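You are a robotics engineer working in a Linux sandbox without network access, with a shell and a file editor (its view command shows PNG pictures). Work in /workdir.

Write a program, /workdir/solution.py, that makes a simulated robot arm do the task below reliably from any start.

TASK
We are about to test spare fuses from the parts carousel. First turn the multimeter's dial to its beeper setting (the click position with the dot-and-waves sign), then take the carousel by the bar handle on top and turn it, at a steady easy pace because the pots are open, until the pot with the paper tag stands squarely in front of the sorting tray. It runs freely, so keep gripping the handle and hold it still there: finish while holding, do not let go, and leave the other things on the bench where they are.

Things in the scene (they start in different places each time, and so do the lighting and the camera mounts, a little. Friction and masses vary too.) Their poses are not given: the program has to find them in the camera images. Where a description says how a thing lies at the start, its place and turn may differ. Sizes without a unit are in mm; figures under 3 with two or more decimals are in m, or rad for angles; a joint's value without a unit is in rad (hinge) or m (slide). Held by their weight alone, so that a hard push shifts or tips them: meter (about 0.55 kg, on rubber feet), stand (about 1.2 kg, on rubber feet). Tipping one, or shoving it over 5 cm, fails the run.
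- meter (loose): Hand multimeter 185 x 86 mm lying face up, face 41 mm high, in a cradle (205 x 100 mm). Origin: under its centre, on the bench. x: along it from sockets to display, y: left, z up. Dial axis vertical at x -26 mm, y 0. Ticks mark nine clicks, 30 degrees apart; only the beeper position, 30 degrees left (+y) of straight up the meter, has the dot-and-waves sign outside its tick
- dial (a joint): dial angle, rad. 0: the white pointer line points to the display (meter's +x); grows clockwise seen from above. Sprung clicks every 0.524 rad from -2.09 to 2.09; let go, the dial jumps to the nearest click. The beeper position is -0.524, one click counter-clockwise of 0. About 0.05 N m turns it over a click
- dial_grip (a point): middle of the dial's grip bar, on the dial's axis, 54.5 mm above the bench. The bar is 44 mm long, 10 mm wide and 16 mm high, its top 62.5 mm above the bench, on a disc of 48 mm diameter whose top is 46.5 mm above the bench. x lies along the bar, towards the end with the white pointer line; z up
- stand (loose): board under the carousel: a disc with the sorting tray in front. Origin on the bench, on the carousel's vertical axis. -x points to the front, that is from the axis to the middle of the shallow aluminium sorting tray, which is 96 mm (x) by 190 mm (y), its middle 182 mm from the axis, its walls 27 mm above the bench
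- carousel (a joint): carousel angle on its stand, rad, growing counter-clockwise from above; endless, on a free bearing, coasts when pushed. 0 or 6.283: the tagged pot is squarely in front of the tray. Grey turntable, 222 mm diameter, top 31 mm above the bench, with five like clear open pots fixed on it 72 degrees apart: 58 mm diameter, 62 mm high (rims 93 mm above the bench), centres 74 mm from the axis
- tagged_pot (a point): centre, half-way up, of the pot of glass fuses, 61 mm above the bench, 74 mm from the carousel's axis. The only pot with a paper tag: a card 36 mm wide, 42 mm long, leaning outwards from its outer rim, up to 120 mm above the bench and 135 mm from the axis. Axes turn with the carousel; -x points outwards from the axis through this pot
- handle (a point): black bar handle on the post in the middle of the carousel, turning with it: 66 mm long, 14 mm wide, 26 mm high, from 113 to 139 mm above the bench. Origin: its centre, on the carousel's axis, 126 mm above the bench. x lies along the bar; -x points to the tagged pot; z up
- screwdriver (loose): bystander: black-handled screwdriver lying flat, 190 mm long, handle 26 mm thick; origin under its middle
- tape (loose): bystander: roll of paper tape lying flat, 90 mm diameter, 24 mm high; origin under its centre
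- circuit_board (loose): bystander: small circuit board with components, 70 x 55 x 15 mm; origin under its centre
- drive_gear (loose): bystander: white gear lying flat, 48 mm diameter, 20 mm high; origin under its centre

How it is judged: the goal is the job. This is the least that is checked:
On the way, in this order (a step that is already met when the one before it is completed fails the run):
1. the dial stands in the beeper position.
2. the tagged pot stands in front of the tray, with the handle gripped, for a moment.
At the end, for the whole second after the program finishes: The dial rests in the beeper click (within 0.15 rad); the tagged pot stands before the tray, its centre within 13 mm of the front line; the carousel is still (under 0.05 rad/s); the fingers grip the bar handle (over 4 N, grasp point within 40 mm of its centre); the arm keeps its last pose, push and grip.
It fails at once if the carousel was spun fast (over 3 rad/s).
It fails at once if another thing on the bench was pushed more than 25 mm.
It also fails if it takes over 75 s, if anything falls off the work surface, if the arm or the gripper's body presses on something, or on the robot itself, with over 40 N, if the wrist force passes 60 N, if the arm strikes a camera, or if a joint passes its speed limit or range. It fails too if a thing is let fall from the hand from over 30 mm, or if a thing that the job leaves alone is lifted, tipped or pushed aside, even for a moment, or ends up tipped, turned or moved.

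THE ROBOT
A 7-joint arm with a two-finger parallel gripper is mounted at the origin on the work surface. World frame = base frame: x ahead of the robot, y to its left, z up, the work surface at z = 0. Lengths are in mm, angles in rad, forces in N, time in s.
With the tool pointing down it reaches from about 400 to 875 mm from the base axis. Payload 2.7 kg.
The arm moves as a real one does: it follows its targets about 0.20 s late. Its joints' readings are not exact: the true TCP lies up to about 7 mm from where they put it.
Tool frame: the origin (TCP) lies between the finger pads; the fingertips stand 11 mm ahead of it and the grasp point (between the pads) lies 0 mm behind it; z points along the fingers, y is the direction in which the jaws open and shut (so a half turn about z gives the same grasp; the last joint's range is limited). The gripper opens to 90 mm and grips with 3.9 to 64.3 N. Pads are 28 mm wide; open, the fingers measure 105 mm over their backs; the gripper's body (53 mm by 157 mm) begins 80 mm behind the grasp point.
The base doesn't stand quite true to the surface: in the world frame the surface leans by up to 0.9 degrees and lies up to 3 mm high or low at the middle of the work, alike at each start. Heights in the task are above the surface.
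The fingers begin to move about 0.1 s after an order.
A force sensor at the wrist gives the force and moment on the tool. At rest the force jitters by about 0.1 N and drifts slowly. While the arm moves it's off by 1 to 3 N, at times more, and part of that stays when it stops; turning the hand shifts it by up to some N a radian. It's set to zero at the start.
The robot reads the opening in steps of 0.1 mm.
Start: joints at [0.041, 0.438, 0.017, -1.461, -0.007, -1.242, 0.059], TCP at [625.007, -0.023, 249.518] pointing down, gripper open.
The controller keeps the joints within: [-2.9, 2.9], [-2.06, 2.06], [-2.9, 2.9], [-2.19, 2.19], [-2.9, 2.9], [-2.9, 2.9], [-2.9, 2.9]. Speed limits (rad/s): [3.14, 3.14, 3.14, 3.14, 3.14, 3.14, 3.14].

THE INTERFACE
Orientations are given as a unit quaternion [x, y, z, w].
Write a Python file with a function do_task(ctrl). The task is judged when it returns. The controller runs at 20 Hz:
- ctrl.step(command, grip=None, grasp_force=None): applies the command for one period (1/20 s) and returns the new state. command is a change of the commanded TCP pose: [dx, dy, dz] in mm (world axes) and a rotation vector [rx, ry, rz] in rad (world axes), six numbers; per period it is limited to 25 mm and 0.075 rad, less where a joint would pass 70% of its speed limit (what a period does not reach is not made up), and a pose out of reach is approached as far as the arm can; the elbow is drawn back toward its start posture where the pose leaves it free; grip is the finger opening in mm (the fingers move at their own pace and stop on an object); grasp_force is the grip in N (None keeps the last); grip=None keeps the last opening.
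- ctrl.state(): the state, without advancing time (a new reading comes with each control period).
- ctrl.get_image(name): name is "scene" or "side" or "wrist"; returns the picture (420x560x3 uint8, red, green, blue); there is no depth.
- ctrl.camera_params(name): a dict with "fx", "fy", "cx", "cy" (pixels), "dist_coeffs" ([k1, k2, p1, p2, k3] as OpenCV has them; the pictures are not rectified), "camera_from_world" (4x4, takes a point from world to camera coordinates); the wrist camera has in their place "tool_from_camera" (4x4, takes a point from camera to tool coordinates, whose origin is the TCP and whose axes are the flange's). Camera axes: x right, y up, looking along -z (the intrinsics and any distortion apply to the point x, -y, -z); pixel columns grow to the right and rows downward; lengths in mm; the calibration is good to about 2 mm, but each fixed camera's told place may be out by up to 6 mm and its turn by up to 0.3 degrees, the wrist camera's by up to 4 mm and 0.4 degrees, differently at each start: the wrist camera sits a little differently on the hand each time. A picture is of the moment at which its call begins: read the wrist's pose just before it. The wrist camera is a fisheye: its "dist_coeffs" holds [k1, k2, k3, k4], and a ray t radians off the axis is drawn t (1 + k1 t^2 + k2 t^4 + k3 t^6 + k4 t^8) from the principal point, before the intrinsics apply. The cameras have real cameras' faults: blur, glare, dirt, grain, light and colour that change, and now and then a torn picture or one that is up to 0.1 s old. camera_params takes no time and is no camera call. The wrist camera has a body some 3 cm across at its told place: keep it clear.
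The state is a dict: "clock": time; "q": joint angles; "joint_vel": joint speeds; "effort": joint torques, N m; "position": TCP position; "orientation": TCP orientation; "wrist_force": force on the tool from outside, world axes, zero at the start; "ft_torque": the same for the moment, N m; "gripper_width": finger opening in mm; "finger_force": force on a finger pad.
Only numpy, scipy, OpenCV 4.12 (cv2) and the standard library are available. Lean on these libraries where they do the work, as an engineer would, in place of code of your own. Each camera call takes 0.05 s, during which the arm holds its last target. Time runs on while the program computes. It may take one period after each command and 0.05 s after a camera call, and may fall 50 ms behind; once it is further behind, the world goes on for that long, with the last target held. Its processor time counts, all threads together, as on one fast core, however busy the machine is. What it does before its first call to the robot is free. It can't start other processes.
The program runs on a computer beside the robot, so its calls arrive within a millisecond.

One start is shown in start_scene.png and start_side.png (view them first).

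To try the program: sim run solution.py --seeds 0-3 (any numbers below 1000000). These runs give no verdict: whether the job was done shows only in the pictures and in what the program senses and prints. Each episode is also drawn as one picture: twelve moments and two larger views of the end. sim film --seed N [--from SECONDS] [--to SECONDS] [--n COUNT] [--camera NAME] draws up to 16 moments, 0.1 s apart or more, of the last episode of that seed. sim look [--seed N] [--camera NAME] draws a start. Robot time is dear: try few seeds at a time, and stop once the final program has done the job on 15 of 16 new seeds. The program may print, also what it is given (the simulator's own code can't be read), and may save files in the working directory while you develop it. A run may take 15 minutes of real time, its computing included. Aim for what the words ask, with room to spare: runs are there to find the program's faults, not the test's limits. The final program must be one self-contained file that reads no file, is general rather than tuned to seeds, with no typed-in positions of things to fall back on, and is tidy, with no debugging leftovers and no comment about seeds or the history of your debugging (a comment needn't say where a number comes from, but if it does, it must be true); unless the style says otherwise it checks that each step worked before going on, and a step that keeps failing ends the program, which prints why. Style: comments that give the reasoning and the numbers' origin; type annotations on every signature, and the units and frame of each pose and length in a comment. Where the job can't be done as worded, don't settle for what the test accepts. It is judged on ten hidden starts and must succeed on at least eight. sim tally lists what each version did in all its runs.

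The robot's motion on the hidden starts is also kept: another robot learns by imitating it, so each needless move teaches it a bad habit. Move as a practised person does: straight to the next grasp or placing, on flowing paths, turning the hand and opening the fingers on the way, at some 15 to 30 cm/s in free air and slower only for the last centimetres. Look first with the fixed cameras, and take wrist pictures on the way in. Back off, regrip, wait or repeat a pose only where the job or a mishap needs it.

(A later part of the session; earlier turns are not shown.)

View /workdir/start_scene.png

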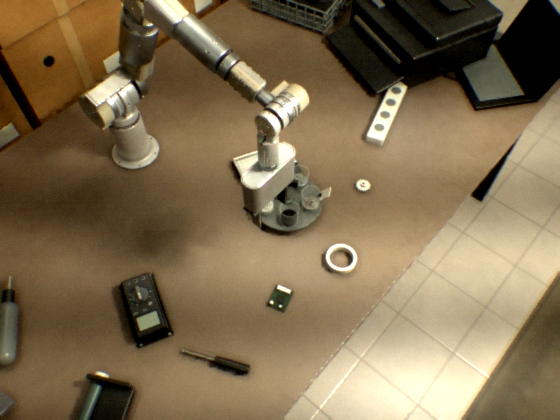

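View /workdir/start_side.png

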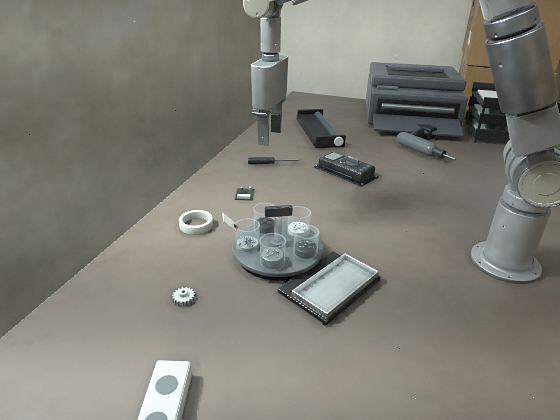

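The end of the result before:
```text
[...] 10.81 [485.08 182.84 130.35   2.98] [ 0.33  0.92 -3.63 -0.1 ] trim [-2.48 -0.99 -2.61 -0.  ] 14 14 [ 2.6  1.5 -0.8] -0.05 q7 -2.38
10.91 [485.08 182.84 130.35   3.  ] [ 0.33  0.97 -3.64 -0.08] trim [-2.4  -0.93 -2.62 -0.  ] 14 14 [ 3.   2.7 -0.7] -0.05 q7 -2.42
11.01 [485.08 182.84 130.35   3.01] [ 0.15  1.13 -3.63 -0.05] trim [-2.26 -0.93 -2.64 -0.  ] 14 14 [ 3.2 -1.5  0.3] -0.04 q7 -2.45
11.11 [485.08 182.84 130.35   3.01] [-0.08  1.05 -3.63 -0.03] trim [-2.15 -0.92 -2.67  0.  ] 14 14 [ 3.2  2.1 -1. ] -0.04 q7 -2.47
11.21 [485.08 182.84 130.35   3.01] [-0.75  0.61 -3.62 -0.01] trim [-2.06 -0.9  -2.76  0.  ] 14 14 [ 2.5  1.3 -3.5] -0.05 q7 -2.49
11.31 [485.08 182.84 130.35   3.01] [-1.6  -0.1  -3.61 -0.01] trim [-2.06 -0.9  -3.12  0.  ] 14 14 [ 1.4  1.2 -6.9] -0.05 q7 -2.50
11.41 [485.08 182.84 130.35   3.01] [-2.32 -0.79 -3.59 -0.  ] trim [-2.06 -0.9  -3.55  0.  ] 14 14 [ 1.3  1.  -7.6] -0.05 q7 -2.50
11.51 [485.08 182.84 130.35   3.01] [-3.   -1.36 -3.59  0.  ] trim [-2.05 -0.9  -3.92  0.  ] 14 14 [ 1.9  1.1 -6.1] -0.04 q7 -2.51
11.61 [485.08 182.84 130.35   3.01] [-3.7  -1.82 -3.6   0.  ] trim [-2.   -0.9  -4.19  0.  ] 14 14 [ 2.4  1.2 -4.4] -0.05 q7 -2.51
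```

View /workdir/pics/film_5_1.png

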